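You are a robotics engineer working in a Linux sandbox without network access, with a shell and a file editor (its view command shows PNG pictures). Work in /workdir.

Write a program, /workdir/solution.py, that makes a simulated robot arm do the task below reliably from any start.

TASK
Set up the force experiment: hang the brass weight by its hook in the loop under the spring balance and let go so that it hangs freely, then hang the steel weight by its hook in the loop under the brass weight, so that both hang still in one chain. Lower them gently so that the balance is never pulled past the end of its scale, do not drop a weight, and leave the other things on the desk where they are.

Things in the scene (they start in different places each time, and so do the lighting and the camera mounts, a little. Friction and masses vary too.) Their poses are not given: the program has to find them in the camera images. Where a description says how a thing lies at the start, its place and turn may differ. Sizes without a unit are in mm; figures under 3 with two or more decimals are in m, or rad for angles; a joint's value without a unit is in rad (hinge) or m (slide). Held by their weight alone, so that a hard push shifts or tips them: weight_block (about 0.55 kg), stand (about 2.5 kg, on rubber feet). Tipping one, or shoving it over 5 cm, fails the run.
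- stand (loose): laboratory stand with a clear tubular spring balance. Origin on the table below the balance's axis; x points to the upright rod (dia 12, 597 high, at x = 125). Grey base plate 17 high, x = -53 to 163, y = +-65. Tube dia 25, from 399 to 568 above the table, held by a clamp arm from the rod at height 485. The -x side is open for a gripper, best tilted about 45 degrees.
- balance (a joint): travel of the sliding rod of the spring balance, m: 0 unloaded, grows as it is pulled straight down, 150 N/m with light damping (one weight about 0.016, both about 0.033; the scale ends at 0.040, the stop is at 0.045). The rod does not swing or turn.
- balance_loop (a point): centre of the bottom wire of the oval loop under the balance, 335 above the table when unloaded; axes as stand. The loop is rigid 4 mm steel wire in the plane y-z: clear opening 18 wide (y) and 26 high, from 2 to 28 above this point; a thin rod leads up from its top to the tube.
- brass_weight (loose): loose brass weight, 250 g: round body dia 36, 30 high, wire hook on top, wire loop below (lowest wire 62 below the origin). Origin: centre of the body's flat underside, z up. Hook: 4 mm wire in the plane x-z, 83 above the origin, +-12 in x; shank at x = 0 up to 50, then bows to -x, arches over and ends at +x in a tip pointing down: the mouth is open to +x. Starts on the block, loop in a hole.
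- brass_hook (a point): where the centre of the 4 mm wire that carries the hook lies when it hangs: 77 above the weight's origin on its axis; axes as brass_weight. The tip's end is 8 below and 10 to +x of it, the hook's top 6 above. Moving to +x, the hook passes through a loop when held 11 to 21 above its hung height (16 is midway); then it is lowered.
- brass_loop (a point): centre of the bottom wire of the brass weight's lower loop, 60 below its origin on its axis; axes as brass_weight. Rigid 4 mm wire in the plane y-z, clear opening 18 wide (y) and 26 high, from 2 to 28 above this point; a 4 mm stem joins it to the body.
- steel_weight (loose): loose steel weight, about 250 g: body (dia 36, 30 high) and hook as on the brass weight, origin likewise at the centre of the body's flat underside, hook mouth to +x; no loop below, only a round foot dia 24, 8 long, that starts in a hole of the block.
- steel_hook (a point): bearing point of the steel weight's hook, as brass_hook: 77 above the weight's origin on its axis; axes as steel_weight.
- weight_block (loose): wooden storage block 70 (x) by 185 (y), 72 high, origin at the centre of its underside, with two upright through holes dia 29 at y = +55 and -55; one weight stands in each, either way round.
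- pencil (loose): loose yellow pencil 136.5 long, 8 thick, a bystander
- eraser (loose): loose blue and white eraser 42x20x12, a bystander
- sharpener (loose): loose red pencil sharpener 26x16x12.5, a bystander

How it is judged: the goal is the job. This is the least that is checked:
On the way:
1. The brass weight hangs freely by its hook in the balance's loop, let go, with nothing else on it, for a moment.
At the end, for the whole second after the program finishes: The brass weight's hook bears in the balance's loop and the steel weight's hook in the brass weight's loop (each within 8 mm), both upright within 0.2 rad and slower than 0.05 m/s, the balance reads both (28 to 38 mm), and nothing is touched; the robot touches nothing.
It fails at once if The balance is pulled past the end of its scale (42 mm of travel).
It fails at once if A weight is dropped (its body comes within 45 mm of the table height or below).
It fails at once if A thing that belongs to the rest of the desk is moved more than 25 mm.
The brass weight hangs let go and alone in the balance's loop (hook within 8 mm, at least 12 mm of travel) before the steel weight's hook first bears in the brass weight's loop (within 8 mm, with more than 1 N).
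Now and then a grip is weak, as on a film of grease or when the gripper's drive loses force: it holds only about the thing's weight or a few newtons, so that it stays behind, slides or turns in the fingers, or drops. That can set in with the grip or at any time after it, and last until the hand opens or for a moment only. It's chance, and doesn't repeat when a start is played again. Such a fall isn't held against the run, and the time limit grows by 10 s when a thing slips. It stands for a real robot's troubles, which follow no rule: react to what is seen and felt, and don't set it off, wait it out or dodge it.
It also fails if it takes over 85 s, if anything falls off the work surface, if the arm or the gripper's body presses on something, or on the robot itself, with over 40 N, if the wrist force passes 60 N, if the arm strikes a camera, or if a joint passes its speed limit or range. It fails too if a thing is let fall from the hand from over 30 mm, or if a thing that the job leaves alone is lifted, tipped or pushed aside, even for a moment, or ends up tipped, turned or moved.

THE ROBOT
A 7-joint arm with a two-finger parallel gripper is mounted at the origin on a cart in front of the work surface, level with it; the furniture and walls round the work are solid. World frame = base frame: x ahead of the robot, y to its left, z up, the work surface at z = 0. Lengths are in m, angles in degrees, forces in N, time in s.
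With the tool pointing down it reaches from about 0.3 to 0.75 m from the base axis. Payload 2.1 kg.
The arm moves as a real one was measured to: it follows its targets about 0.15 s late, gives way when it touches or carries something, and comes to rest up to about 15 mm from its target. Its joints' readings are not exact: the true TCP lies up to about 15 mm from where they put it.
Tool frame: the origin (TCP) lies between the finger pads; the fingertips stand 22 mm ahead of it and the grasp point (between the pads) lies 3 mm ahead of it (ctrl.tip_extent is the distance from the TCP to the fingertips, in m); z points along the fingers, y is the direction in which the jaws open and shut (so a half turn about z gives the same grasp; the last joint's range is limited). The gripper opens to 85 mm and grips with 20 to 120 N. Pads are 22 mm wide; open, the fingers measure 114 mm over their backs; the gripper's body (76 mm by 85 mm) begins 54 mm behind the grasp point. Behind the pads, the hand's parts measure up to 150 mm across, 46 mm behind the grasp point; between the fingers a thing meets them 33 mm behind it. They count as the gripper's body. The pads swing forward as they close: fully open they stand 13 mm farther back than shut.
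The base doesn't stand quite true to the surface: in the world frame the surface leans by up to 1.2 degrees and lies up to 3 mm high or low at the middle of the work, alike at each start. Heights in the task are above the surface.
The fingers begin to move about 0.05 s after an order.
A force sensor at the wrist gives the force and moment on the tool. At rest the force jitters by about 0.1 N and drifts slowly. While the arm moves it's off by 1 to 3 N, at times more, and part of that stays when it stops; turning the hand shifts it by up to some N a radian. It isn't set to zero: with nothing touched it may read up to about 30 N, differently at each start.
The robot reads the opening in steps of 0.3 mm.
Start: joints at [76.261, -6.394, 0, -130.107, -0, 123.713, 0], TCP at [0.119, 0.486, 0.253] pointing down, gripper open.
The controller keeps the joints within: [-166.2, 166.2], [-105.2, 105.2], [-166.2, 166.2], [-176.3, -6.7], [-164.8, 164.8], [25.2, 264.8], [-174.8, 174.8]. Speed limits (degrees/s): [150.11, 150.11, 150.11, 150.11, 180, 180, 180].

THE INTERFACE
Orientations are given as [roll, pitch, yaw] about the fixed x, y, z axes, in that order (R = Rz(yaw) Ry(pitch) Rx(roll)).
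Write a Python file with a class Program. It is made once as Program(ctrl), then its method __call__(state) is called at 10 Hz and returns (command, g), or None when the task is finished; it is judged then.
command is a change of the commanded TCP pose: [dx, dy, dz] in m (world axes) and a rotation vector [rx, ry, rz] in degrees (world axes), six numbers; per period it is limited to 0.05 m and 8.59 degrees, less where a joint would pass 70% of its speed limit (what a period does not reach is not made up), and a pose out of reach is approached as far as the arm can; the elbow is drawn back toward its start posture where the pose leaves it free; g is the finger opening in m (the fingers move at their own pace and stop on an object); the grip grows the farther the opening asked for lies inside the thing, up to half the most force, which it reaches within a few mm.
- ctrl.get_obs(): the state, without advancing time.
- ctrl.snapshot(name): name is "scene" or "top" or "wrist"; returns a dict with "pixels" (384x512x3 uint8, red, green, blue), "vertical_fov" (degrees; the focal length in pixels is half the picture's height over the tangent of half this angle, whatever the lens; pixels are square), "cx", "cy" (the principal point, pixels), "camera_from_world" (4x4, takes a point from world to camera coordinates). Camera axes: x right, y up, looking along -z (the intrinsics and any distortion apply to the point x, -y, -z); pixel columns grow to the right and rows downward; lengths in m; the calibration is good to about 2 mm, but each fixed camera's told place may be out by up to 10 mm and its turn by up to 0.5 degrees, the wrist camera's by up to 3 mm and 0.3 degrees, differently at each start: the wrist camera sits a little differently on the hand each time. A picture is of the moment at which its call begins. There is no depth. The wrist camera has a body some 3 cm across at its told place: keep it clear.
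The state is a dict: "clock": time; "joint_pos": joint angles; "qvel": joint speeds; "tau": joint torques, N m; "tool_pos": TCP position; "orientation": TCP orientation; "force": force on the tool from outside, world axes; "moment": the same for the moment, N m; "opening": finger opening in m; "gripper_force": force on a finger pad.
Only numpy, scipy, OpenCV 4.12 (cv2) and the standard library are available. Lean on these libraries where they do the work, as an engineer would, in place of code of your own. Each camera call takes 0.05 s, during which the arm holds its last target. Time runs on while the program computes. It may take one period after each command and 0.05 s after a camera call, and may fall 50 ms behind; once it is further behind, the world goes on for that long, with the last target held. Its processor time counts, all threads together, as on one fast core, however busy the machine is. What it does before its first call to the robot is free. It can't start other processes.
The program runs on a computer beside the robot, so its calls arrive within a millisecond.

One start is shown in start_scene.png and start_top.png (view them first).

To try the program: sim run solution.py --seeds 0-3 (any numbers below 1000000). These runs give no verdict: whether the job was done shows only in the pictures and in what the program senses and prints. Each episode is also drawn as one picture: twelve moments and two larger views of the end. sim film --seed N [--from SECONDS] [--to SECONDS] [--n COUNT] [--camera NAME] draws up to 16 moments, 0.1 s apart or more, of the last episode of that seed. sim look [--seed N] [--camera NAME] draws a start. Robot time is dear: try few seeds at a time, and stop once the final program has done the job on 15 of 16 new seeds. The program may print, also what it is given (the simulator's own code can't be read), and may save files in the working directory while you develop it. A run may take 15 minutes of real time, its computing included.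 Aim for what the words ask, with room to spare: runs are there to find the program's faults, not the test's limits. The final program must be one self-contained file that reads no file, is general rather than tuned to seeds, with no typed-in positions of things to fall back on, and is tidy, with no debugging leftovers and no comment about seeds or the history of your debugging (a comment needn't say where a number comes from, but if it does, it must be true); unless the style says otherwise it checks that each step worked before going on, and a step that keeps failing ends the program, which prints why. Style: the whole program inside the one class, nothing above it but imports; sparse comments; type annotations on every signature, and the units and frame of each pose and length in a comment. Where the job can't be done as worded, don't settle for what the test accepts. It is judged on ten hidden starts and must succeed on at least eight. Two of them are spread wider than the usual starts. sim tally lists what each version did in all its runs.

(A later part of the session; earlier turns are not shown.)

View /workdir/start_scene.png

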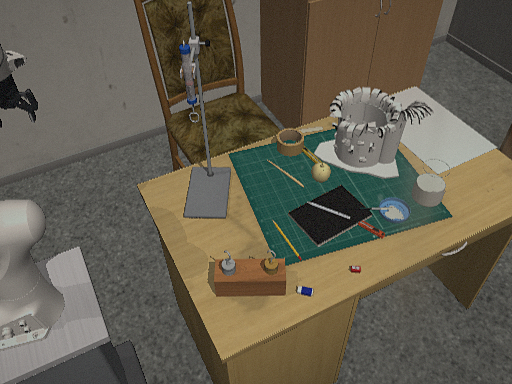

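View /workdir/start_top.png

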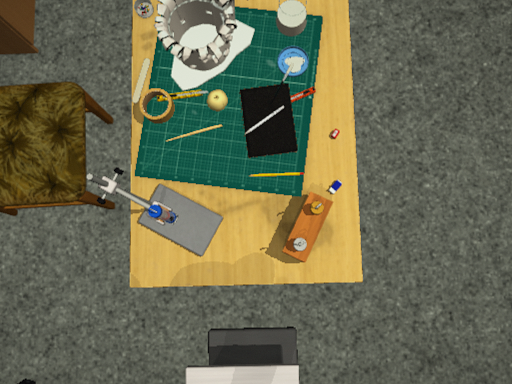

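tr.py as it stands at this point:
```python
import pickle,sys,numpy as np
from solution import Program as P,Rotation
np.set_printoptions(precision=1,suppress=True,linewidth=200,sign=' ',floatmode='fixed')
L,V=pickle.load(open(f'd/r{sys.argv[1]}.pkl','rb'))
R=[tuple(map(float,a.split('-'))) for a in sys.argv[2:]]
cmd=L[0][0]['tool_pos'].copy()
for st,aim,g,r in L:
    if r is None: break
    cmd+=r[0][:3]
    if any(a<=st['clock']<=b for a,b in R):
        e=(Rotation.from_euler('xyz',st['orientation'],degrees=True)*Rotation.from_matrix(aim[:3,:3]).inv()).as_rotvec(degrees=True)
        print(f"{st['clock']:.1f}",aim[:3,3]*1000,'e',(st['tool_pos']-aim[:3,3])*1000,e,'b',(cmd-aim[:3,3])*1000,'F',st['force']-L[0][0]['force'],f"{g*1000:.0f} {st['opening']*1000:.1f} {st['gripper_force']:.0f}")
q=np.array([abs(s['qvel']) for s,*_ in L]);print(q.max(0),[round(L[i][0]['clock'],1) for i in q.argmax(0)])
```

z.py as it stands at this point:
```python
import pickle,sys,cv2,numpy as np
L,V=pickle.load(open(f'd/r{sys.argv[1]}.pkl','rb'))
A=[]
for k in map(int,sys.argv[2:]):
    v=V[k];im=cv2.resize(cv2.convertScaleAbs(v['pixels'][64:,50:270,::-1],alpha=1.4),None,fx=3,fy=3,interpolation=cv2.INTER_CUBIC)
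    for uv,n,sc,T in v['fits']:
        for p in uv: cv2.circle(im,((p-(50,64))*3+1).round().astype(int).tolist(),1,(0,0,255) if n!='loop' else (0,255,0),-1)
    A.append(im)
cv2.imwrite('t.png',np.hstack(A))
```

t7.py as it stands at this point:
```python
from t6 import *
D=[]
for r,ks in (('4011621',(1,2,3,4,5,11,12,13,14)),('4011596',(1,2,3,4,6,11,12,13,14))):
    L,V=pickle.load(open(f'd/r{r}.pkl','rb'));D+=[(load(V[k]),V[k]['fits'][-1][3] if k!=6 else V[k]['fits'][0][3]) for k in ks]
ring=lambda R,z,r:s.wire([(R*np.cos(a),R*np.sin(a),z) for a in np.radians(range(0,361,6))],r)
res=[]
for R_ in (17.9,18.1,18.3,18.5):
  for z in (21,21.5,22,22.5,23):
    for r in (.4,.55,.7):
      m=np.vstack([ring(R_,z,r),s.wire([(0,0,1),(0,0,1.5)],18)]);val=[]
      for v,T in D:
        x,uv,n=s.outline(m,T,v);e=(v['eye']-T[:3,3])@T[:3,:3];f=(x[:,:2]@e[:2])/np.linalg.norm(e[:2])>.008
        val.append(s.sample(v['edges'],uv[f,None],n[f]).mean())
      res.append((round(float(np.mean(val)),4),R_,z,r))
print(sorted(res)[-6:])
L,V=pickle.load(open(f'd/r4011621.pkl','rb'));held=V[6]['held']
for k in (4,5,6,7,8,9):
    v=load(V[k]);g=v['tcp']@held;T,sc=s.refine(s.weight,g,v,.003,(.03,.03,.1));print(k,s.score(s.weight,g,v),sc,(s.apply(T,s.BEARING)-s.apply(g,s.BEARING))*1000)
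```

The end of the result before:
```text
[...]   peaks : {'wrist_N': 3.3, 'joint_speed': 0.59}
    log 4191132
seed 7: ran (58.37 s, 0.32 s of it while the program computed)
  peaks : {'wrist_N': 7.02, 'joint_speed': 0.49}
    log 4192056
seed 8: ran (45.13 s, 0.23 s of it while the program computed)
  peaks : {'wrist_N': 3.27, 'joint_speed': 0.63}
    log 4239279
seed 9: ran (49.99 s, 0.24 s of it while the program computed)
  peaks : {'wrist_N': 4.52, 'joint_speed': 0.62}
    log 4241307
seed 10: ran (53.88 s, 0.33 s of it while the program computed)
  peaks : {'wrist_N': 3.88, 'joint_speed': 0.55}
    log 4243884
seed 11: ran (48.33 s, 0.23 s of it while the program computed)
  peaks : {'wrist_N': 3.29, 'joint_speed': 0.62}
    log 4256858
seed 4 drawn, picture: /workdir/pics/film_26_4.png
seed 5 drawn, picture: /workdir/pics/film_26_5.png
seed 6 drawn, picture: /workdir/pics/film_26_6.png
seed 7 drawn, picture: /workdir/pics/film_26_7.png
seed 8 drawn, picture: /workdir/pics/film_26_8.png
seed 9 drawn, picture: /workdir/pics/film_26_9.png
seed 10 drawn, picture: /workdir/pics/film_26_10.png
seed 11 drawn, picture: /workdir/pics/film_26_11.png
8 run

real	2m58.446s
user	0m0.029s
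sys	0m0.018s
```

```bash
cd /workdir; cat > sm.py <<'E'
import sys,re,pickle,numpy as np,cv2
A=[]
for r in sys.argv[1:]:
    T=open(f'd/r{r}.txt').read().splitlines();L,V=pickle.load(open(f'd/r{r}.pkl','rb'))
    sc={}
    for v in V:
        for _,n,x,_ in v['fits']: sc.setdefault(n,[]).append(x)
    print('==',r,{n:round(min(x),2) for n,x in sc.items()},'end',round(L[-1][0]['clock'],1))
    print('  ',' | '.join(re.sub(r'\s+',' ',re.sub(r'np.float64','',l)) for l in T if re.search('plan|offset|> turn|False|< pick|put_back|recover|> set_down',l)))
    last=[l for l in T if 'loop' in l or 'release' in l or ' weight ' in l]
    for i,l in enumerate(last):
        if '< release' in l: print('    ',last[i-1])
    for v in [v for v in V if any(f[1]=='weight' for f in v['fits'])][-1:]:
        im=v['pixels'][:,:400,::-1].copy();cv2.putText(im,r,(2,14),0,.5,(255,255,255));A.append(im)
while len(A)%4:A.append(A[0]*0)
cv2.imwrite('t.png',np.vstack([np.hstack(A[i:i+4]) for i in range(0,len(A),4)]))
E
python3 sm.py $(tail -40 runs.log | grep ' log ' | tail -8 | awk '{print $2}'); cat d/r4192056.txt | head -60
```

View /workdir/t.png

```text
== 4190667 {'pads': 0.79, 'body': 0.68, 'weight': 0.64, 'loop': 0.62} end 44.0
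    4.9 plan ((107.66868491581788), 24.114599309617375) |  11.8 < pick 0.00 |  20.8 hook offset [-0.2 -0.1 -1. ] |  25.2 plan ((82.36616181977416), 25.752564516617326) |  31.3 < pick 0.00 |  40.6 hook offset [ 0.5 0.3 -0.9]
      23.2   v10 weight 0.74 [514.6  -8.1 238.1] d [ 0.5 -0.1 -2.3] tilt [-1.1  0.5] yaw 49.80
      43.1   v20 weight 0.76 [516.8  -7.1  85.1] d [ 0.   0.8 -1.6] tilt [-1.1  0.4] yaw 50.27
== 4191013 {'pads': 0.83, 'body': 0.74, 'weight': 0.66, 'loop': 0.63} end 42.1
    4.7 plan ((84.14502123281923), 40) |  10.9 < pick 0.00 |  20.1 hook offset [ 0. 0. -1.4] |  24.9 plan ((101.42193576025683), 40) |  30.9 < pick 0.00 |  38.7 hook offset [ 0.7 0.3 -1. ]
      22.5   v10 weight 0.73 [506.1  92.2 235.9] d [ 0.3  0.6 -2.8] tilt [-1. -0.] yaw 87.39
      41.2   v20 weight 0.74 [507.9  90.3  84.4] d [-0.7 -1.1 -0.2] tilt [-0.8  0.6] yaw 85.31
== 4191132 {'pads': 0.84, 'body': 0.72, 'weight': 0.65, 'loop': 0.71} end 47.4
    4.2 plan ((64.94884986504672), 3.350685225080298) |  11.2 < pick 11.30 |  20.8 hook offset [ 0.1 -0. -1.3] |  26.1 plan ((93.51695926007409), 7.932345131071884) |  33.6 < pick 0.00 |  44.0 hook offset [ 0.3 0.2 -0.6]
      23.2   v10 weight 0.75 [494.1 103.6 241.7] d [1.2 0.2 0.6] tilt [-2. -0.] yaw 44.72
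      46.5   v20 weight 0.77 [495.7 104.6  85.3] d [ 0.2  1.1 -2.4] tilt [-1.3  0.4] yaw 43.97
== 4192056 {'pads': 0.84, 'body': 0.72, 'weight': 0.57, 'loop': 0.71} end 57.0
    4.3 plan ((71.89272878612117), -2.502105100309592) |  12.2 plan ((74.50632377390421), -2.502105100309592) |  20.3 < pick 6.74 |  31.4 hook offset [ 0.2 -0. -0.8] |  36.9 plan ((89.02363408523576), 13.210468944977492) |  42.7 < pick 0.00 |  53.7 hook offset [ 0.5 0.3 -1. ]
      33.8   v15 weight 0.57 [509.3 131.7 240.3] d [ 1.2  0.7 -1.7] tilt [-0.5 -0.6] yaw 52.77
      56.1   v25 weight 0.72 [512.2 132.3  86.1] d [ 1.1  1.4 -1.6] tilt [-1.6  0.6] yaw 39.58
== 4239279 {'pads': 0.86, 'body': 0.69, 'weight': 0.64, 'loop': 0.5} end 43.8
    4.7 plan ((83.96785643797955), 40) |  11.0 < pick 0.00 |  19.9 hook offset [-0.7 -0.2 -1.3] |  25.0 plan ((92.10361447811444), 40) |  32.0 < pick 0.00 |  40.4 hook offset [ 0.8 0.3 -1.5]
      22.3   v10 weight 0.73 [536.9 137.9 236.7] d [-0.3 -0.3 -2.8] tilt [-0.6  1. ] yaw 86.30
      42.9   v20 weight 0.73 [539.3 137.8  83.8] d [-0.5 -0.5 -2.1] tilt [-0.9  0.9] yaw 86.96
== 4241307 {'pads': 0.83, 'body': 0.69, 'weight': 0.61, 'loop': 0.43} end 48.6
    4.2 plan ((103.43755948989491), 40) |  10.7 < pick 0.00 |  17.2 < thread False |  17.2 hook offset [ 0.8 -1.5 17.2] |  27.1 hook offset [-0.4 -0.1 -1.2] |  31.2 plan ((129.8838857051203), 40) |  37.2 < pick 0.00 |  45.3 hook offset [ 0.5 0.3 -1.1]
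      29.6   v13 weight 0.73 [540.1  -3.8 237. ] d [ 0.2 -0.1 -3. ] tilt [-0.9  0.6] yaw 68.33
      47.7   v23 weight 0.73 [542.4  -3.3  83.6] d [-0.4  0.5 -2.1] tilt [-0.9  0.4] yaw 67.84
== 4243884 {'pads': 0.8, 'body': 0.73, 'weight': 0.56, 'loop': 0.56} end 52.5
    4.3 plan ((64.22769486981281), 40) |  11.0 < pick 0.00 |  19.9 hook offset [ 0.1 -0.4 -1.1] |  25.0 plan ((84.938116016394), 40) |  33.6 plan ((87.55765255772573), 40) |  40.7 < pick 0.00 |  49.2 hook offset [ 0.2 0. -0.7]
      22.4   v10 weight 0.73 [501.9  46.7 236.4] d [ 0.3  1.  -2.8] tilt [-1.1 -0.4] yaw 82.75
      51.6   v25 weight 0.69 [501.6  43.1  83.3] d [-1.4 -1.4 -1.1] tilt [-0.9  0.6] yaw 85.01
== 4256858 {'pads': 0.83, 'body': 0.69, 'weight': 0.68, 'loop': 0.66} end 47.0
    4.8 plan ((115.66762843928554), 0.5667788284839617) |  11.6 < pick 0.00 |  22.4 hook offset [ 0.3 0.4 -1. ] |  26.9 plan ((116.51767924450284), 1.5358682678939886) |  33.2 < pick 0.00 |  43.6 hook offset [ 0.6 0.2 -1. ]
      24.8   v10 weight 0.77 [502.2  99.7 240.2] d [ 2.1 -0.  -1.7] tilt [-1.9  0.3] yaw 37.69
      46.1   v20 weight 0.73 [504.5 100.4  86. ] d [ 1.5  0.5 -0.8] tilt [-1.5  0.8] yaw 37.84
  0.0   v0 pads 0.84 [120.3 485.8 250.5] d [ 1.6  0.2 -0.4] tilt [-0.1 -0.3] yaw 76.26
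  4.0 > pick brass
  4.0 > find_weight brass
  4.3   reach 0.30 [ 1.3 -0.5 -4.7] [-0.6  0.2  0.6] F [-0.1 -5.3 -0.5] q [ -15   16  -29 -129   58  108   35] g 85.10 0.00
  4.3   v1 body 0.75 [ 459.1 -149.7   65.9] d [-9.8 -5.  -6.1] tilt [-0.1  0.1] yaw 0.00
  4.3   v1 weight 0.79 [ 459.2 -150.2   66.6] d [ 0.1 -0.5  0.7] tilt [-0.6  0.5] yaw 78.80
  4.3 < find_weight
  4.3 plan (np.float64(71.89272878612117), -2.502105100309592)
  4.3 > grasp 71.89
  5.3   reach 1.03 [ 1.2 -0.3 -0.8] [ 0.2 -0.1  0.1] F [-0.3 -6.  -0.4] q [ -26   19  -15 -125   53  107   33] g 85.10 0.00
  5.3   v2 weight 0.76 [ 459.7 -151.4   67.1] d [ 0.5 -1.3  0.5] tilt [-0.7  0.8] yaw 79.16
  7.5   reach 2.25 [ 1.5  0.  -0.3] [ 0.3 -0.6 -0.2] F [-0.1 -5.7 -0.1] q [ -40   21    2 -127   52  114   33] g 85.10 0.00
  7.5   v3 weight 0.78 [ 460.6 -151.2   67.5] d [0.9 0.2 0.4] tilt [-0.7  1. ] yaw 79.20
  8.6   v4 weight 0.73 [ 460.4 -151.    67.2] d [ 0.8  0.3 -1. ] tilt [-0.6  1.1] yaw 79.08
  8.6 < grasp True
  9.4   v5 weight 0.63 [ 460.5 -150.8   75.8] d [-0.9  1.4 -3.5] tilt [ 0.2 -0.1] yaw 78.59
 11.6 > find_weight brass
 12.2   reach 0.60 [ 2.  -2.2 -2.2] [ 1.  -0.5  2.4] F [-0.3 -5.5 -0.3] q [ -53   16    9 -128   50  112   38] g 85.10 0.00
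 12.2   v6 body 0.75 [ 455.8 -151.7   64.9] d [-13.1  -7.   -7.1] tilt [-0.1  0.1] yaw 0.00
 12.2   v6 weight 0.78 [ 456.  -152.5   65.7] d [ 0.2 -0.8  0.8] tilt [-0.6  1. ] yaw 78.75
 12.2 < find_weight
 12.2 plan (np.float64(74.50632377390421), -2.502105100309592)
 12.2 > grasp 74.51
 13.1   reach 0.93 [ 1.6  1.5 -2.3] [-0.6 -0.  -0.4] F [-0.2 -5.6  0.2] q [ -51   19   11 -125   44  112   37] g 85.10 0.00
 13.1   v7 weight 0.76 [ 456.7 -153.2   65.7] d [ 0.8 -0.6  0.1] tilt [-0.7  1.2] yaw 78.71
 15.4   reach 2.25 [ 0.7  1.1 -1.4] [-0.1 -0.2  0. ] F [ 0.  -5.6  0.1] q [ -51   23   13 -126   46  116   35] g 85.10 0.00
 15.4   v8 weight 0.76 [ 457.5 -152.7   66.9] d [0.7 0.4 1.2] tilt [-0.7  1.2] yaw 78.60
 17.2   reach 1.85 [-1.4  1.  -0.3] [-0.2  0.1 -0.3] F [-0.  -5.6 -0.1] q [ -51   22   13 -127   46  116   35] g 85.10 0.00
 18.2   v9 weight 0.73 [ 456.9 -152.5   67.1] d [-1.3  1.2  0.1] tilt [-0.4  1.2] yaw 78.77
 18.2 < grasp True
 19.0   v10 weight 0.72 [ 458.2 -152.3   75.4] d [-0.1  0.3 -0.2] tilt [-0.4  0.5] yaw 78.91
 20.3 < pick 6.74
 20.3 > hang brass 6.74
 23.1   reach 0.40 [-2.5  0.3  1.1] [-0.2  1.  -0.4] F [-0.4 -4.8 -2.4] q [ -20  -40   20 -159   76  137   89] g 34.20 59.90
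 23.1   v11 weight 0.68 [453.3  83.  308.9] d [ 0.   0.1 -0.1] tilt [ 1. -0.] yaw 43.39
 23.1   v11 loop 0.72 [505.1 129.7 333.7] d [-1.7 -1.4 -1.3] tilt [-1.   1.2] yaw 36.87
 23.1 > thread brass 6.74
 25.4   reach 2.25 [ 2.  -0.2  0.8] [-0.1 -0.5  0.2] F [ 0.3 -5.1 -2.5] q [   2  -26    8 -155   84  154   79] g 34.20 59.90
 25.4   v12 weight 0.68 [488.5 111.7 273.3] d [ 0.1  0.1 -0.2] tilt [-0.5 -0.1] yaw 43.63
 25.4   v12 loop 0.71 [506.5 130.8 335.4] d [1.5 1.2 1.8] tilt [-1.3  0.9] yaw 36.84
 26.6   reach 1.25 [ 0.7  0.2 -0.5] [-0.   0.1 -0. ] F [-0.  -5.2 -2.1] q [   8  -25    3 -154   82  157   81] g 34.20 60.00
 29.3   reach 2.70 [2.  0.6 1.5] [ 0.2 -0.1 -0.1] F [-0.4 -5.  -2.4] q [  15  -22   -2 -151   83  160   81] g 34.20 60.00
 29.3   v13 weight 0.61 [508.6 131.4 276.6] d [ 0.  -0.1  0.7] tilt [-0.2 -0.6] yaw 42.89
 29.3   v13 loop 0.73 [507.4 130.5 336.4] d [ 0.9 -0.3  0.9] tilt [-1.4  0.8] yaw 37.21
 31.4   reach 2.05 [ 0.7  0.6 -0.4] [-0.2 -0.1 -0.1] F [-0.6 -4.6  0.3] q [  17  -17   -3 -151   93  161   70] g 34.20 60.10
 31.4   v14 weight 0.65 [508.2 131.  241.9] d [ 0.1 -0.1 -0.1] tilt [-0.2 -0. ] yaw 43.74
 31.4   v14 loop 0.71 [507.8 131.2 319.8] d [0.4 0.7 0.4] tilt [-1.4  0.8] yaw 37.73
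 31.4   hook offset [ 0.2 -0.  -0.8]
 31.4 < thread True
 31.4 > release brass
 33.8   v15 weight 0.57 [509.3 131.7 240.3] d [ 1.2  0.7 -1.7] tilt [-0.5 -0.6] yaw 52.77
 33.8 < release
 33.8 < hang
 33.8 > pick steel
 33.8 > find_weight steel
 36.9   reach 3.05 [5.2 1.8 0.4] [-0.5 -0.5 -1. ] F [-0.6 -5.3  0.1] q [ -31   25  -17 -114   60  108   42] g 85.10 0.00
 36.9   v16 body 0.72 [ 519.8 -241.8   67.2] d [-11.3  -6.4  -4.8] tilt [-0.1  0.1] yaw 0.00
 36.9   v16 weight 0.76 [ 519.9 -242.2   67.5] d [ 0.1 -0.4  0.3] tilt [-0.4  0.9] yaw 87.98
 36.9 < find_weight
 36.9 plan (np.float64(89.02363408523576), 13.210468944977492)
```

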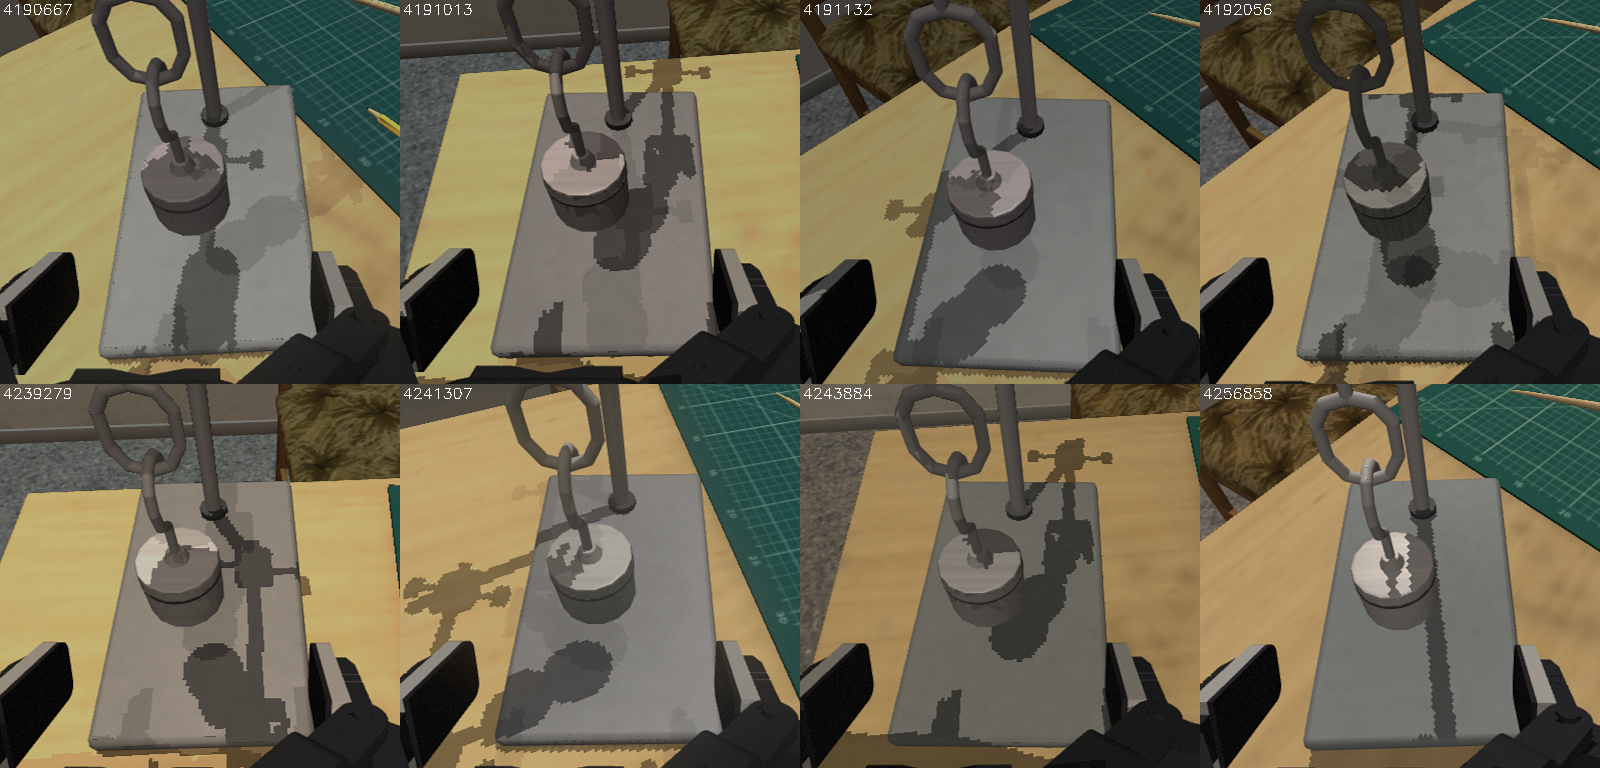

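```bash
cd /workdir; python3 tr.py 4192056 8-11.5; grep -A22 '> pick steel' d/r4243884.txt; python3 tr.py 4243884 29.5-33; grep -A32 '> hang brass' d/r4241307.txt; python3 z.py 4241307 6 7 8; cp t.png s.png; python3 z.py 4192056 4 5 15
```

View /workdir/s.png

View /workdir/t.png

```text
8.0 [ 457.8 -157.3   93.3] e [ 0.6  0.2  0.1] [ 0.1 -0.3 -0.0] b [-2.8  0.3  2.3] F [-1.4 -0.8 -0.5] 38 46.8 0
8.1 [ 457.8 -157.3   93.3] e [ 0.6  0.2  0.1] [ 0.1 -0.4 -0.0] b [-2.8  0.3  2.3] F [-1.2 -0.7 -0.6] 34 38.3 0
8.2 [ 457.8 -157.3   93.3] e [ 0.6  0.1  0.3] [ 0.1 -0.4 -0.1] b [-2.8  0.3  2.3] F [-1.6 -0.6 -1.1] 30 34.9 35
8.3 [ 457.8 -157.3   93.3] e [ 0.6  0.0  0.4] [ 0.1 -0.4 -0.1] b [-2.8  0.3  2.3] F [-1.2 -1.0 -0.9] 26 34.2 60
8.4 [ 457.8 -157.3   93.3] e [ 0.6  0.1  0.4] [ 0.1 -0.4 -0.1] b [-2.8  0.3  2.3] F [-1.3 -1.2 -0.7] 26 34.2 60
8.5 [ 457.8 -157.3   93.3] e [ 0.6  0.1  0.4] [ 0.1 -0.4 -0.1] b [-2.8  0.3  2.3] F [-1.2 -1.2 -0.9] 26 34.2 60
8.6 [ 457.8 -157.3   93.9] e [ 0.5  0.1 -0.3] [ 0.1 -0.4 -0.1] b [-3.1  0.9  2.4] F [-1.2 -1.2 -0.8] 26 34.2 60
8.8 [ 457.9 -157.2   95.7] e [ 0.5  0.1 -2.0] [ 0.1 -0.4 -0.1] b [-3.8  2.7  3.1] F [-0.9 -0.8 -1.5] 26 34.6 49
8.8 [ 458.0 -157.2   98.1] e [ 0.3  0.2 -4.5] [ 0.1 -0.2 -0.0] b [-4.5  4.4  4.0] F [-0.9 -1.2 -1.8] 26 35.3 19
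8.9 [ 458.1 -157.2  100.9] e [ 0.0  0.7 -7.2] [ 0.1 -0.1  0.1] b [-4.5  4.2  4.5] F [-1.2 -1.3 -2.3] 26 35.3 18
9.1 [ 458.2 -157.2  103.8] e [-0.1  1.4 -9.4] [ 0.1  0.1  0.1] b [-4.6  3.9  5.4] F [-1.2 -0.8 -2.8] 26 35.3 18
9.2 [ 458.3 -157.2  106.2] e [ 0.2  1.8 -9.9] [-0.0  0.3  0.2] b [-4.7  3.4  6.6] F [-1.0 -0.7 -2.7] 26 35.3 17
9.2 [ 458.4 -157.2  108.0] e [ 0.6  1.2 -8.7] [-0.2  0.3  0.1] b [-4.9  3.1  7.7] F [-1.4 -0.7 -3.8] 26 33.9 62
9.3 [ 458.4 -157.2  108.6] e [ 0.9  0.1 -5.9] [-0.4  0.2  0.0] b [-5.1  3.1  8.6] F [-1.2 -0.9 -3.4] 26 33.9 63
9.4 [ 458.4 -157.2  108.0] e [ 0.9 -0.9 -2.1] [-0.7  0.1 -0.1] b [-5.6  3.8  7.5] F [-1.9 -1.0 -3.0] 26 33.9 63
9.6 [ 458.4 -157.2  106.3] e [ 0.4 -1.5  2.4] [-0.8  0.0 -0.3] b [-5.1  4.3  6.7] F [-1.4 -0.4 -2.6] 26 33.9 63
9.7 [ 458.4 -157.2  103.9] e [-0.4 -0.9  4.7] [-0.7  0.1 -0.3] b [-3.3  3.6  7.4] F [-1.2 -1.0 -2.9] 26 33.9 63
9.8 [ 458.4 -157.2  101.1] e [-1.8  0.4  6.6] [-0.5  0.2 -0.3] b [-1.1  1.7  7.4] F [-1.5 -0.9 -3.4] 26 33.9 63
9.9 [ 458.4 -157.2   98.4] e [-2.3  1.2  9.0] [-0.4  0.2 -0.3] b [ 0.2 -0.6  5.7] F [-1.1 -1.0 -2.9] 26 33.9 63
10.0 [ 458.4 -157.2   96.0] e [-2.5  1.4 10.9] [-0.3  0.3 -0.3] b [ 1.0 -1.6  3.9] F [-0.9 -0.7 -2.7] 26 33.9 63
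10.1 [ 458.4 -157.2   94.3] e [-3.4  1.3 10.8] [-0.1  0.4 -0.4] b [ 1.9 -1.9  2.3] F [-1.4 -0.7 -2.8] 26 33.9 63
10.2 [ 458.4 -157.2   93.6] e [-4.4  0.8  8.2] [-0.0  0.5 -0.4] b [ 3.0 -2.1  0.8] F [-1.8 -1.0 -3.3] 26 33.9 63
10.3 [ 458.4 -157.2   93.6] e [-4.3  0.2  4.1] [ 0.0  0.5 -0.4] b [ 3.0 -2.1  0.8] F [-1.6 -0.5 -2.9] 38 33.9 63
10.4 [ 458.4 -157.2   93.6] e [-2.6 -0.0  3.0] [ 0.1  0.3 -0.3] b [ 3.0 -2.1  0.8] F [-1.9 -1.7 -0.1] 50 37.6 0
10.5 [ 458.4 -157.2   93.6] e [-1.1 -0.1  2.8] [ 0.2  0.2 -0.3] b [ 3.0 -2.1  0.8] F [-1.4 -1.1 -0.3] 61 43.7 0
10.6 [ 458.4 -157.2   93.6] e [-0.5  0.0  2.5] [ 0.3  0.1 -0.2] b [ 3.0 -2.1  0.8] F [-1.4 -0.9 -0.5] 73 55.6 0
10.7 [ 458.4 -157.2   93.6] e [-0.4  0.1  2.3] [ 0.3  0.1 -0.2] b [ 3.0 -2.1  0.8] F [-1.5 -0.8 -0.5] 85 67.1 0
10.8 [ 458.0 -158.4   95.8] e [ 0.1  1.2  0.3] [ 0.4  0.1 -0.3] b [ 1.7 -0.0  5.0] F [-1.8 -0.9 -0.5] 85 78.6 0
10.9 [ 456.9 -161.6  101.4] e [ 1.3  4.4 -5.1] [ 0.4  0.0 -0.3] b [ 0.8  0.5  4.9] F [-1.5 -0.7 -0.5] 85 85.1 0
11.0 [ 455.4 -166.2  109.5] e [  3.7   8.5 -12.3] [ 0.4 -0.1 -0.3] b [ 0.8  0.5  4.9] F [-1.0 -0.0 -1.0] 85 85.1 0
11.1 [ 453.6 -171.4  118.6] e [  6.6  11.2 -20.2] [ 0.1 -0.3 -0.2] b [ 0.8  0.5  4.9] F [-1.3 -0.0 -1.6] 85 85.1 0
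11.2 [ 451.8 -176.6  127.8] e [  8.8  11.4 -25.9] [-0.2 -0.6 -0.2] b [ 0.8  0.5  4.9] F [-2.1 -0.4 -0.8] 85 85.1 0
11.3 [ 450.3 -181.2  135.8] e [  9.7  10.2 -26.1] [-0.3 -0.9 -0.1] b [ 0.8  0.5  4.9] F [-1.9 -0.9 -1.2] 85 85.1 0
11.4 [ 449.2 -184.4  141.5] e [  9.4   7.4 -21.2] [-0.3 -1.0 -0.1] b [ 0.8  0.5  4.9] F [-1.8 -0.6 -1.3] 85 85.1 0
11.5 [ 448.8 -185.6  143.6] e [  8.2   3.3 -12.9] [-0.3 -1.1 -0.2] b [ 0.8  0.5  4.9] F [-1.3 -0.9 -0.5] 85 85.1 0
[ 41.6  72.4  37.2  67.7  86.5  42.0  50.7] [1.5, 3.4, 3.2, 44.2, 3.4, 22.1, 22.0]
 22.4 > pick steel
 22.4 > find_weight steel
 25.0   reach 2.65 [4.4 1.1 1.3] [-0.7 -1.4 -1.7] F [3.  7.9 5.3] q [ -36   28  -11 -108   60  109   44] g 85.10 0.00
 25.0   v11 body 0.77 [ 552.4 -269.9   67.6] d [ -5.5 -11.7  -4.4] tilt [-0.1 -0. ] yaw -0.00
 25.0   v11 weight 0.78 [ 552.5 -270.2   68. ] d [ 0.  -0.3  0.5] tilt [-0.3  0.5] yaw 86.21
 25.0 < find_weight
 25.0 plan (np.float64(84.938116016394), 40)
 25.0 > grasp 84.94
 26.6   reach 1.55 [ 0.1 -2.8 -0.1] [ 0.2 -0.3  0.9] F [3.  8.1 4.9] q [-46  48   5 -74  34  88  42] g 85.10 0.00
 26.6   v12 weight 0.78 [ 552.  -273.4   67.4] d [-0.5 -3.2 -0.6] tilt [-0.  1.] yaw 85.87
 28.4   reach 1.85 [-0.2  0.3  0.3] [0.1 0.1 0.1] F [2.7 8.9 4.9] q [-50  49  12 -80  30  95  43] g 85.10 0.00
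 28.4   v13 weight 0.75 [ 553.  -273.    68.1] d [1.  0.4 0.7] tilt [-0.   1.1] yaw 85.72
 29.5   v14 weight 0.72 [ 551.8 -272.7   67.9] d [-1.4  0.8 -0.6] tilt [-0.1  1.2] yaw 85.94
 29.5 < grasp True
 30.3   v15 weight 0.56 [ 552.2 -273.    73.8] d [-1.7  1.1 -6.1] tilt [1.9 1.1] yaw 85.34
 30.3   v15 weight 0.69 [ 553.4 -275.8   73. ] d [-0.5 -1.8 -7. ] tilt [0.9 3.4] yaw 85.40
 32.5 > find_weight steel
 33.6   reach 1.10 [-0.1 -1.4  0.1] [ 0.1 -0.4  1.7] F [2.7 8.  5.4] q [ -62   31   17 -106   45  114   50] g 85.10 0.00
 33.6   v16 body 0.77 [ 545.6 -270.9   65.8] d [-12.3 -12.8  -6.2] tilt [-0.1  0.1] yaw 0.00
 33.6   v16 weight 0.77 [ 545.6 -271.4   66.4] d [ 0.  -0.5  0.5] tilt [-0.2  0.7] yaw 86.06
 33.6 < find_weight
 33.6 plan (np.float64(87.55765255772573), 40)
 33.6 > grasp 87.56
29.6 [ 551.4 -279.6   96.0] e [-0.1 -0.1 -1.7] [-0.1  0.0 -0.1] b [-3.6  2.8  2.5] F [ 1.3 -0.2 -0.3] 26 34.2 61
29.7 [ 551.4 -279.6   98.5] e [-0.2 -0.1 -4.2] [-0.1  0.1 -0.1] b [-5.1  4.9  3.0] F [ 1.4 -0.2 -1.0] 26 34.2 61
29.8 [ 551.4 -279.6  101.4] e [-0.3  0.2 -7.0] [-0.1  0.2 -0.1] b [-5.0  4.8  3.4] F [ 1.1 -0.3 -1.5] 26 34.2 61
29.9 [ 551.4 -279.6  104.3] e [-0.4  0.8 -9.8] [-0.0  0.4 -0.1] b [-4.9  4.7  4.5] F [ 1.1 -0.0 -2.4] 26 34.2 61
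30.0 [ 551.4 -279.7  106.8] e [  0.1   1.2 -11.4] [-0.0  0.6 -0.3] b [-5.0  4.4  6.0] F [ 1.0 -0.0 -1.9] 26 34.2 61
30.1 [ 551.4 -279.7  108.6] e [  1.1   0.9 -10.5] [-0.1  0.7 -0.5] b [-5.2  4.2  7.5] F [ 1.7  0.5 -3.1] 26 34.2 61
30.2 [ 551.4 -279.7  109.3] e [ 2.0 -0.2 -7.0] [-0.3  0.5 -0.7] b [-5.8  4.2  8.6] F [ 1.6 -0.1 -2.5] 26 35.3 23
30.3 [ 551.4 -279.7  108.6] e [ 2.2 -1.1 -2.3] [-0.5  0.4 -0.7] b [-6.8  4.8  7.4] F [ 0.9  0.6 -2.8] 26 33.6 62
30.5 [ 551.4 -279.7  106.9] e [ 1.5 -1.1  2.7] [-0.6  0.3 -0.7] b [-7.7  5.5  5.0] F [ 1.3  0.1 -1.7] 26 33.6 62
30.6 [ 551.4 -279.7  104.5] e [ 0.6 -0.9  4.9] [-0.5  0.3 -0.6] b [-7.6  5.0  5.0] F [ 1.9 -0.3 -2.3] 26 33.6 62
30.7 [ 551.4 -279.7  101.8] e [-1.0  0.4  6.2] [-0.4  0.5 -0.5] b [-6.6  3.4  4.7] F [ 1.5  0.0  1.3] 26 33.6 62
30.8 [ 551.4 -279.7   99.0] e [-1.6  1.4  8.6] [-0.2  0.6 -0.4] b [-5.0  1.0  3.7] F [ 2.0  0.3 -1.4] 26 33.6 62
30.9 [ 551.4 -279.7   96.6] e [-3.3  1.9  8.9] [-0.3  0.7 -0.1] b [-3.4 -0.9  2.0] F [ 2.0 -0.1 -1.7] 26 33.6 62
31.0 [ 551.4 -279.7   94.9] e [-4.6  1.7  8.2] [-0.2  0.7  0.1] b [-2.4 -1.4  0.9] F [ 2.5  0.1 -1.7] 26 33.6 62
31.1 [ 551.4 -279.7   94.3] e [-5.3  1.1  6.7] [-0.1  0.5  0.2] b [-0.7 -1.5  0.1] F [ 1.5  0.9  2.7] 26 33.6 62
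31.2 [ 551.4 -279.7   94.3] e [-5.4  1.0  6.7] [-0.0  0.3  0.2] b [-0.7 -1.5  0.1] F [ 1.1  0.1  3.9] 38 33.6 62
31.3 [ 551.4 -279.7   94.3] e [-5.2  1.0  6.0] [-0.0  0.2  0.2] b [-0.7 -1.5  0.1] F [ 1.3  0.1  0.7] 50 37.6 0
31.4 [ 551.4 -279.7   94.3] e [-5.1  1.0  3.0] [-0.0  0.2  0.2] b [-0.7 -1.5  0.1] F [ 1.6  0.5  0.2] 61 43.7 0
31.5 [ 551.4 -279.7   94.3] e [-5.1  1.2  0.9] [ 0.1  0.2  0.2] b [-0.7 -1.5  0.1] F [ 0.9 -0.0 -0.1] 73 55.6 0
31.6 [ 551.4 -279.7   94.3] e [-4.7  1.2  0.7] [ 0.1  0.2  0.2] b [-0.7 -1.5  0.1] F [ 0.8 -0.1 -0.0] 85 67.1 0
31.7 [ 551.3 -281.0   96.4] e [-4.0  2.2 -0.9] [ 0.1  0.1  0.2] b [-3.1  0.9  3.0] F [ 1.3  0.2  0.1] 85 78.6 0
31.8 [ 551.0 -284.4  102.1] e [-3.4  5.5 -6.3] [ 0.0  0.1  0.2] b [-3.4  0.1  5.1] F [ 1.2  0.1  0.2] 85 85.1 0
31.9 [ 550.6 -289.2  110.1] e [ -2.5  10.0 -13.6] [-0.0 -0.0  0.2] b [-3.4  0.1  5.1] F [ 1.2  0.4 -0.3] 85 85.1 0
32.0 [ 550.1 -294.6  119.3] e [ -0.1  12.7 -20.3] [-0.3 -0.4  0.1] b [-3.4  0.1  5.1] F [ 1.3  0.5 -0.1] 85 85.1 0
32.1 [ 549.6 -300.1  128.4] e [  2.1  12.7 -23.7] [-0.6 -0.8  0.0] b [-3.4  0.1  5.1] F [ 1.1  0.1 -0.3] 85 85.1 0
32.2 [ 549.2 -304.9  136.4] e [  2.4  11.3 -22.9] [-0.7 -1.0 -0.0] b [-3.4  0.1  5.1] F [ 0.7 -0.2 -0.6] 85 85.1 0
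32.3 [ 548.9 -308.3  142.1] e [  1.9   8.3 -18.3] [-0.7 -1.1 -0.0] b [-3.4  0.1  5.1] F [ 0.6 -0.8 -0.3] 85 85.1 0
32.4 [ 548.8 -309.6  144.3] e [  1.2   4.0 -10.8] [-0.7 -1.1 -0.1] b [-3.4  0.1  5.1] F [ 0.9 -0.4  0.1] 85 85.1 0
32.5 [ 548.0 -309.5  144.2] e [ 1.6 -0.2 -3.4] [-0.7 -1.1  1.0] b [ 0.4 -0.2  3.5] F [ 1.0 -0.0  0.4] 85 85.1 0
32.6 [ 545.7 -309.3  144.0] e [ 3.7 -2.6  0.7] [-0.8 -1.1  3.7] b [ 0.4 -0.2  3.5] F [ 1.0 -0.4  0.5] 85 85.1 0
32.7 [ 542.3 -309.0  143.7] e [ 6.9 -3.5  1.3] [-0.8 -0.8  7.4] b [ 0.4 -0.2  3.5] F [ 1.3  0.7  0.4] 85 85.1 0
32.8 [ 538.3 -308.7  143.3] e [ 9.4 -4.7  0.5] [-0.5 -0.3 11.3] b [ 0.4 -0.2  3.5] F [ 2.1  0.3  0.5] 85 85.1 0
32.9 [ 534.2 -308.3  142.9] e [13.2 -6.8 -1.5] [-0.2 -0.3 13.8] b [ 0.4 -0.2  3.5] F [ 2.4  0.2  0.0] 85 85.1 0
33.0 [ 530.2 -308.0  142.6] e [15.7 -8.9 -2.7] [ 0.2 -0.6 14.8] b [ 0.4 -0.2  3.5] F [ 2.0 -1.1  0.3] 85 85.1 0
[ 42.0  82.4  37.4  59.1  93.3  39.9  43.0] [1.5, 3.4, 3.2, 42.0, 3.4, 33.2, 3.4]
 10.7 > hang brass 0.00
 12.9   reach 0.30 [-3.1 -0.7  1.7] [0.3 1.  1. ] F [-4.4 -1.6 -5.9] q [ -40   -5   12 -125   54  104   63] g 34.20 60.50
 12.9   v6 weight 0.73 [520.8 -59.4 310. ] d [ 0.1 -0.2  0.3] tilt [ 0.9 -0.3] yaw 68.18
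 12.9   v6 loop 0.58 [537.9  12.1 315. ] d [-13.8   6.4 -20. ] tilt [ 2.4 -0.1] yaw 67.43
 12.9 > thread brass 0.00
 14.6   reach 1.65 [-0.3  0.9 -2.1] [-0.1 -0.2 -0.2] F [-3.8 -1.1 -6.3] q [ -28   -4    8 -133   60  115   59] g 34.20 60.50
 14.6   v7 weight 0.74 [527.8 -11.2 252.1] d [ 0.  -0.2  0.3] tilt [-0.3  0.1] yaw 67.40
 14.6   v7 loop 0.43 [540.5   2.4 325.7] d [ 2.6 -9.7 10.7] tilt [-0.7 -1.1] yaw 68.31
 15.9   reach 1.35 [ 0.7 -0.  -0.8] [0.1 0.1 0.1] F [-4.1 -1.6 -6.2] q [ -25   -3    4 -130   58  113   60] g 34.20 60.50
 17.2   reach 1.30 [ 1.4 -0.3  1.2] [-0.1  0.2  0.4] F [-4.8 -1.9 -6.3] q [ -21   -3    3 -130   58  115   61] g 34.20 60.50
 17.2   v8 weight 0.61 [541.9   1.8 266.8] d [ 0.1 -0.3  1. ] tilt [ 0.  -0.2] yaw 69.32
 17.2   v8 loop 0.79 [539.7  -4.1 333.7] d [-0.8 -6.5  8.1] tilt [-0.6  0.2] yaw 67.32
 17.2 < thread False
 17.2   hook offset [ 0.8 -1.5 17.2]
 17.6   reach 0.35 [ 1.9 -0.3  0.2] [ 0.   0.2 -0. ] F [-4.1 -1.8 -6. ] q [ -21   -3    2 -130   59  115   61] g 34.20 60.50
 19.8   reach 2.20 [-1.4 -0.4 -0.1] [-0.1  0.  -0. ] F [-4.1 -1.4 -5.9] q [ -20   -3   -4 -130   56  112   59] g 34.20 60.40
 20.7   reach 0.90 [ 2.4 -2.2  2.9] [ 0.4 -0.6  0.5] F [-3.7 -1.4 -6.2] q [ -23   -4   -5 -126   53  105   61] g 34.20 60.40
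 20.7   v9 weight 0.72 [517.3 -65.  302. ] d [ 0.1 -0.3  0.3] tilt [-0.6 -0.3] yaw 69.02
 20.7   v9 loop 0.65 [538.1  -5.7 332.1] d [-2.3 -8.1  6.4] tilt [-1.1  0.7] yaw 67.45
 20.7 > thread brass 0.00
 22.8   reach 2.15 [ 2.7 -0.1  1.2] [-0.2 -0.5 -0.4] F [-4.7 -1.5 -6. ] q [ -20   -4   -3 -130   57  113   60] g 34.20 60.50
 22.8   v10 weight 0.73 [531.3 -30.1 272.8] d [ 0.1 -0.2  0.6] tilt [-0.6  0.1] yaw 67.26
 22.8   v10 loop 0.69 [539.1  -4.2 332.8] d [0.9 1.5 0.8] tilt [-1.1  0.4] yaw 67.59
 23.8   reach 0.95 [-1.7  0.9  0.3] [ 0.2 -0.2  0.4] F [-4.2 -1.3 -6.4] q [ -19   -4   -3 -130   57  113   61] g 34.20 60.40
 25.1   reach 1.30 [ 0.7  0.5 -1.1] [-0.   0.2  0. ] F [-4.4 -1.4 -6.5] q [ -17   -4   -2 -130   58  115   62] g 34.20 60.40
 25.1   v11 weight 0.67 [539.8  -3.8 270.6] d [ 0.1 -0.1 -0.1] tilt [-0.1 -0.1] yaw 68.78
 25.1   v11 loop 0.76 [539.6  -4.1 333.3] d [0.5 0.1 0.5] tilt [-0.7  0.5] yaw 67.39
 27.1   reach 2.05 [0.2 0.3 0.6] [ 0.2 -0.1  0. ] F [-4.1 -1.1 -3.8] q [ -17   -1   -2 -131   61  117   58] g 34.20 60.50
 27.1   v12 weight 0.69 [540.   -4.  240.4] d [ 0.1 -0.3  0.5] tilt [-0.2 -0.2] yaw 67.79
 27.1   v12 loop 0.71 [539.8  -3.6 318.2] d [0.2 0.5 1.9] tilt [-0.6  0.5] yaw 67.59
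 27.1   hook offset [-0.4 -0.1 -1.2]
 27.1 < thread True
 27.1 > release brass
```

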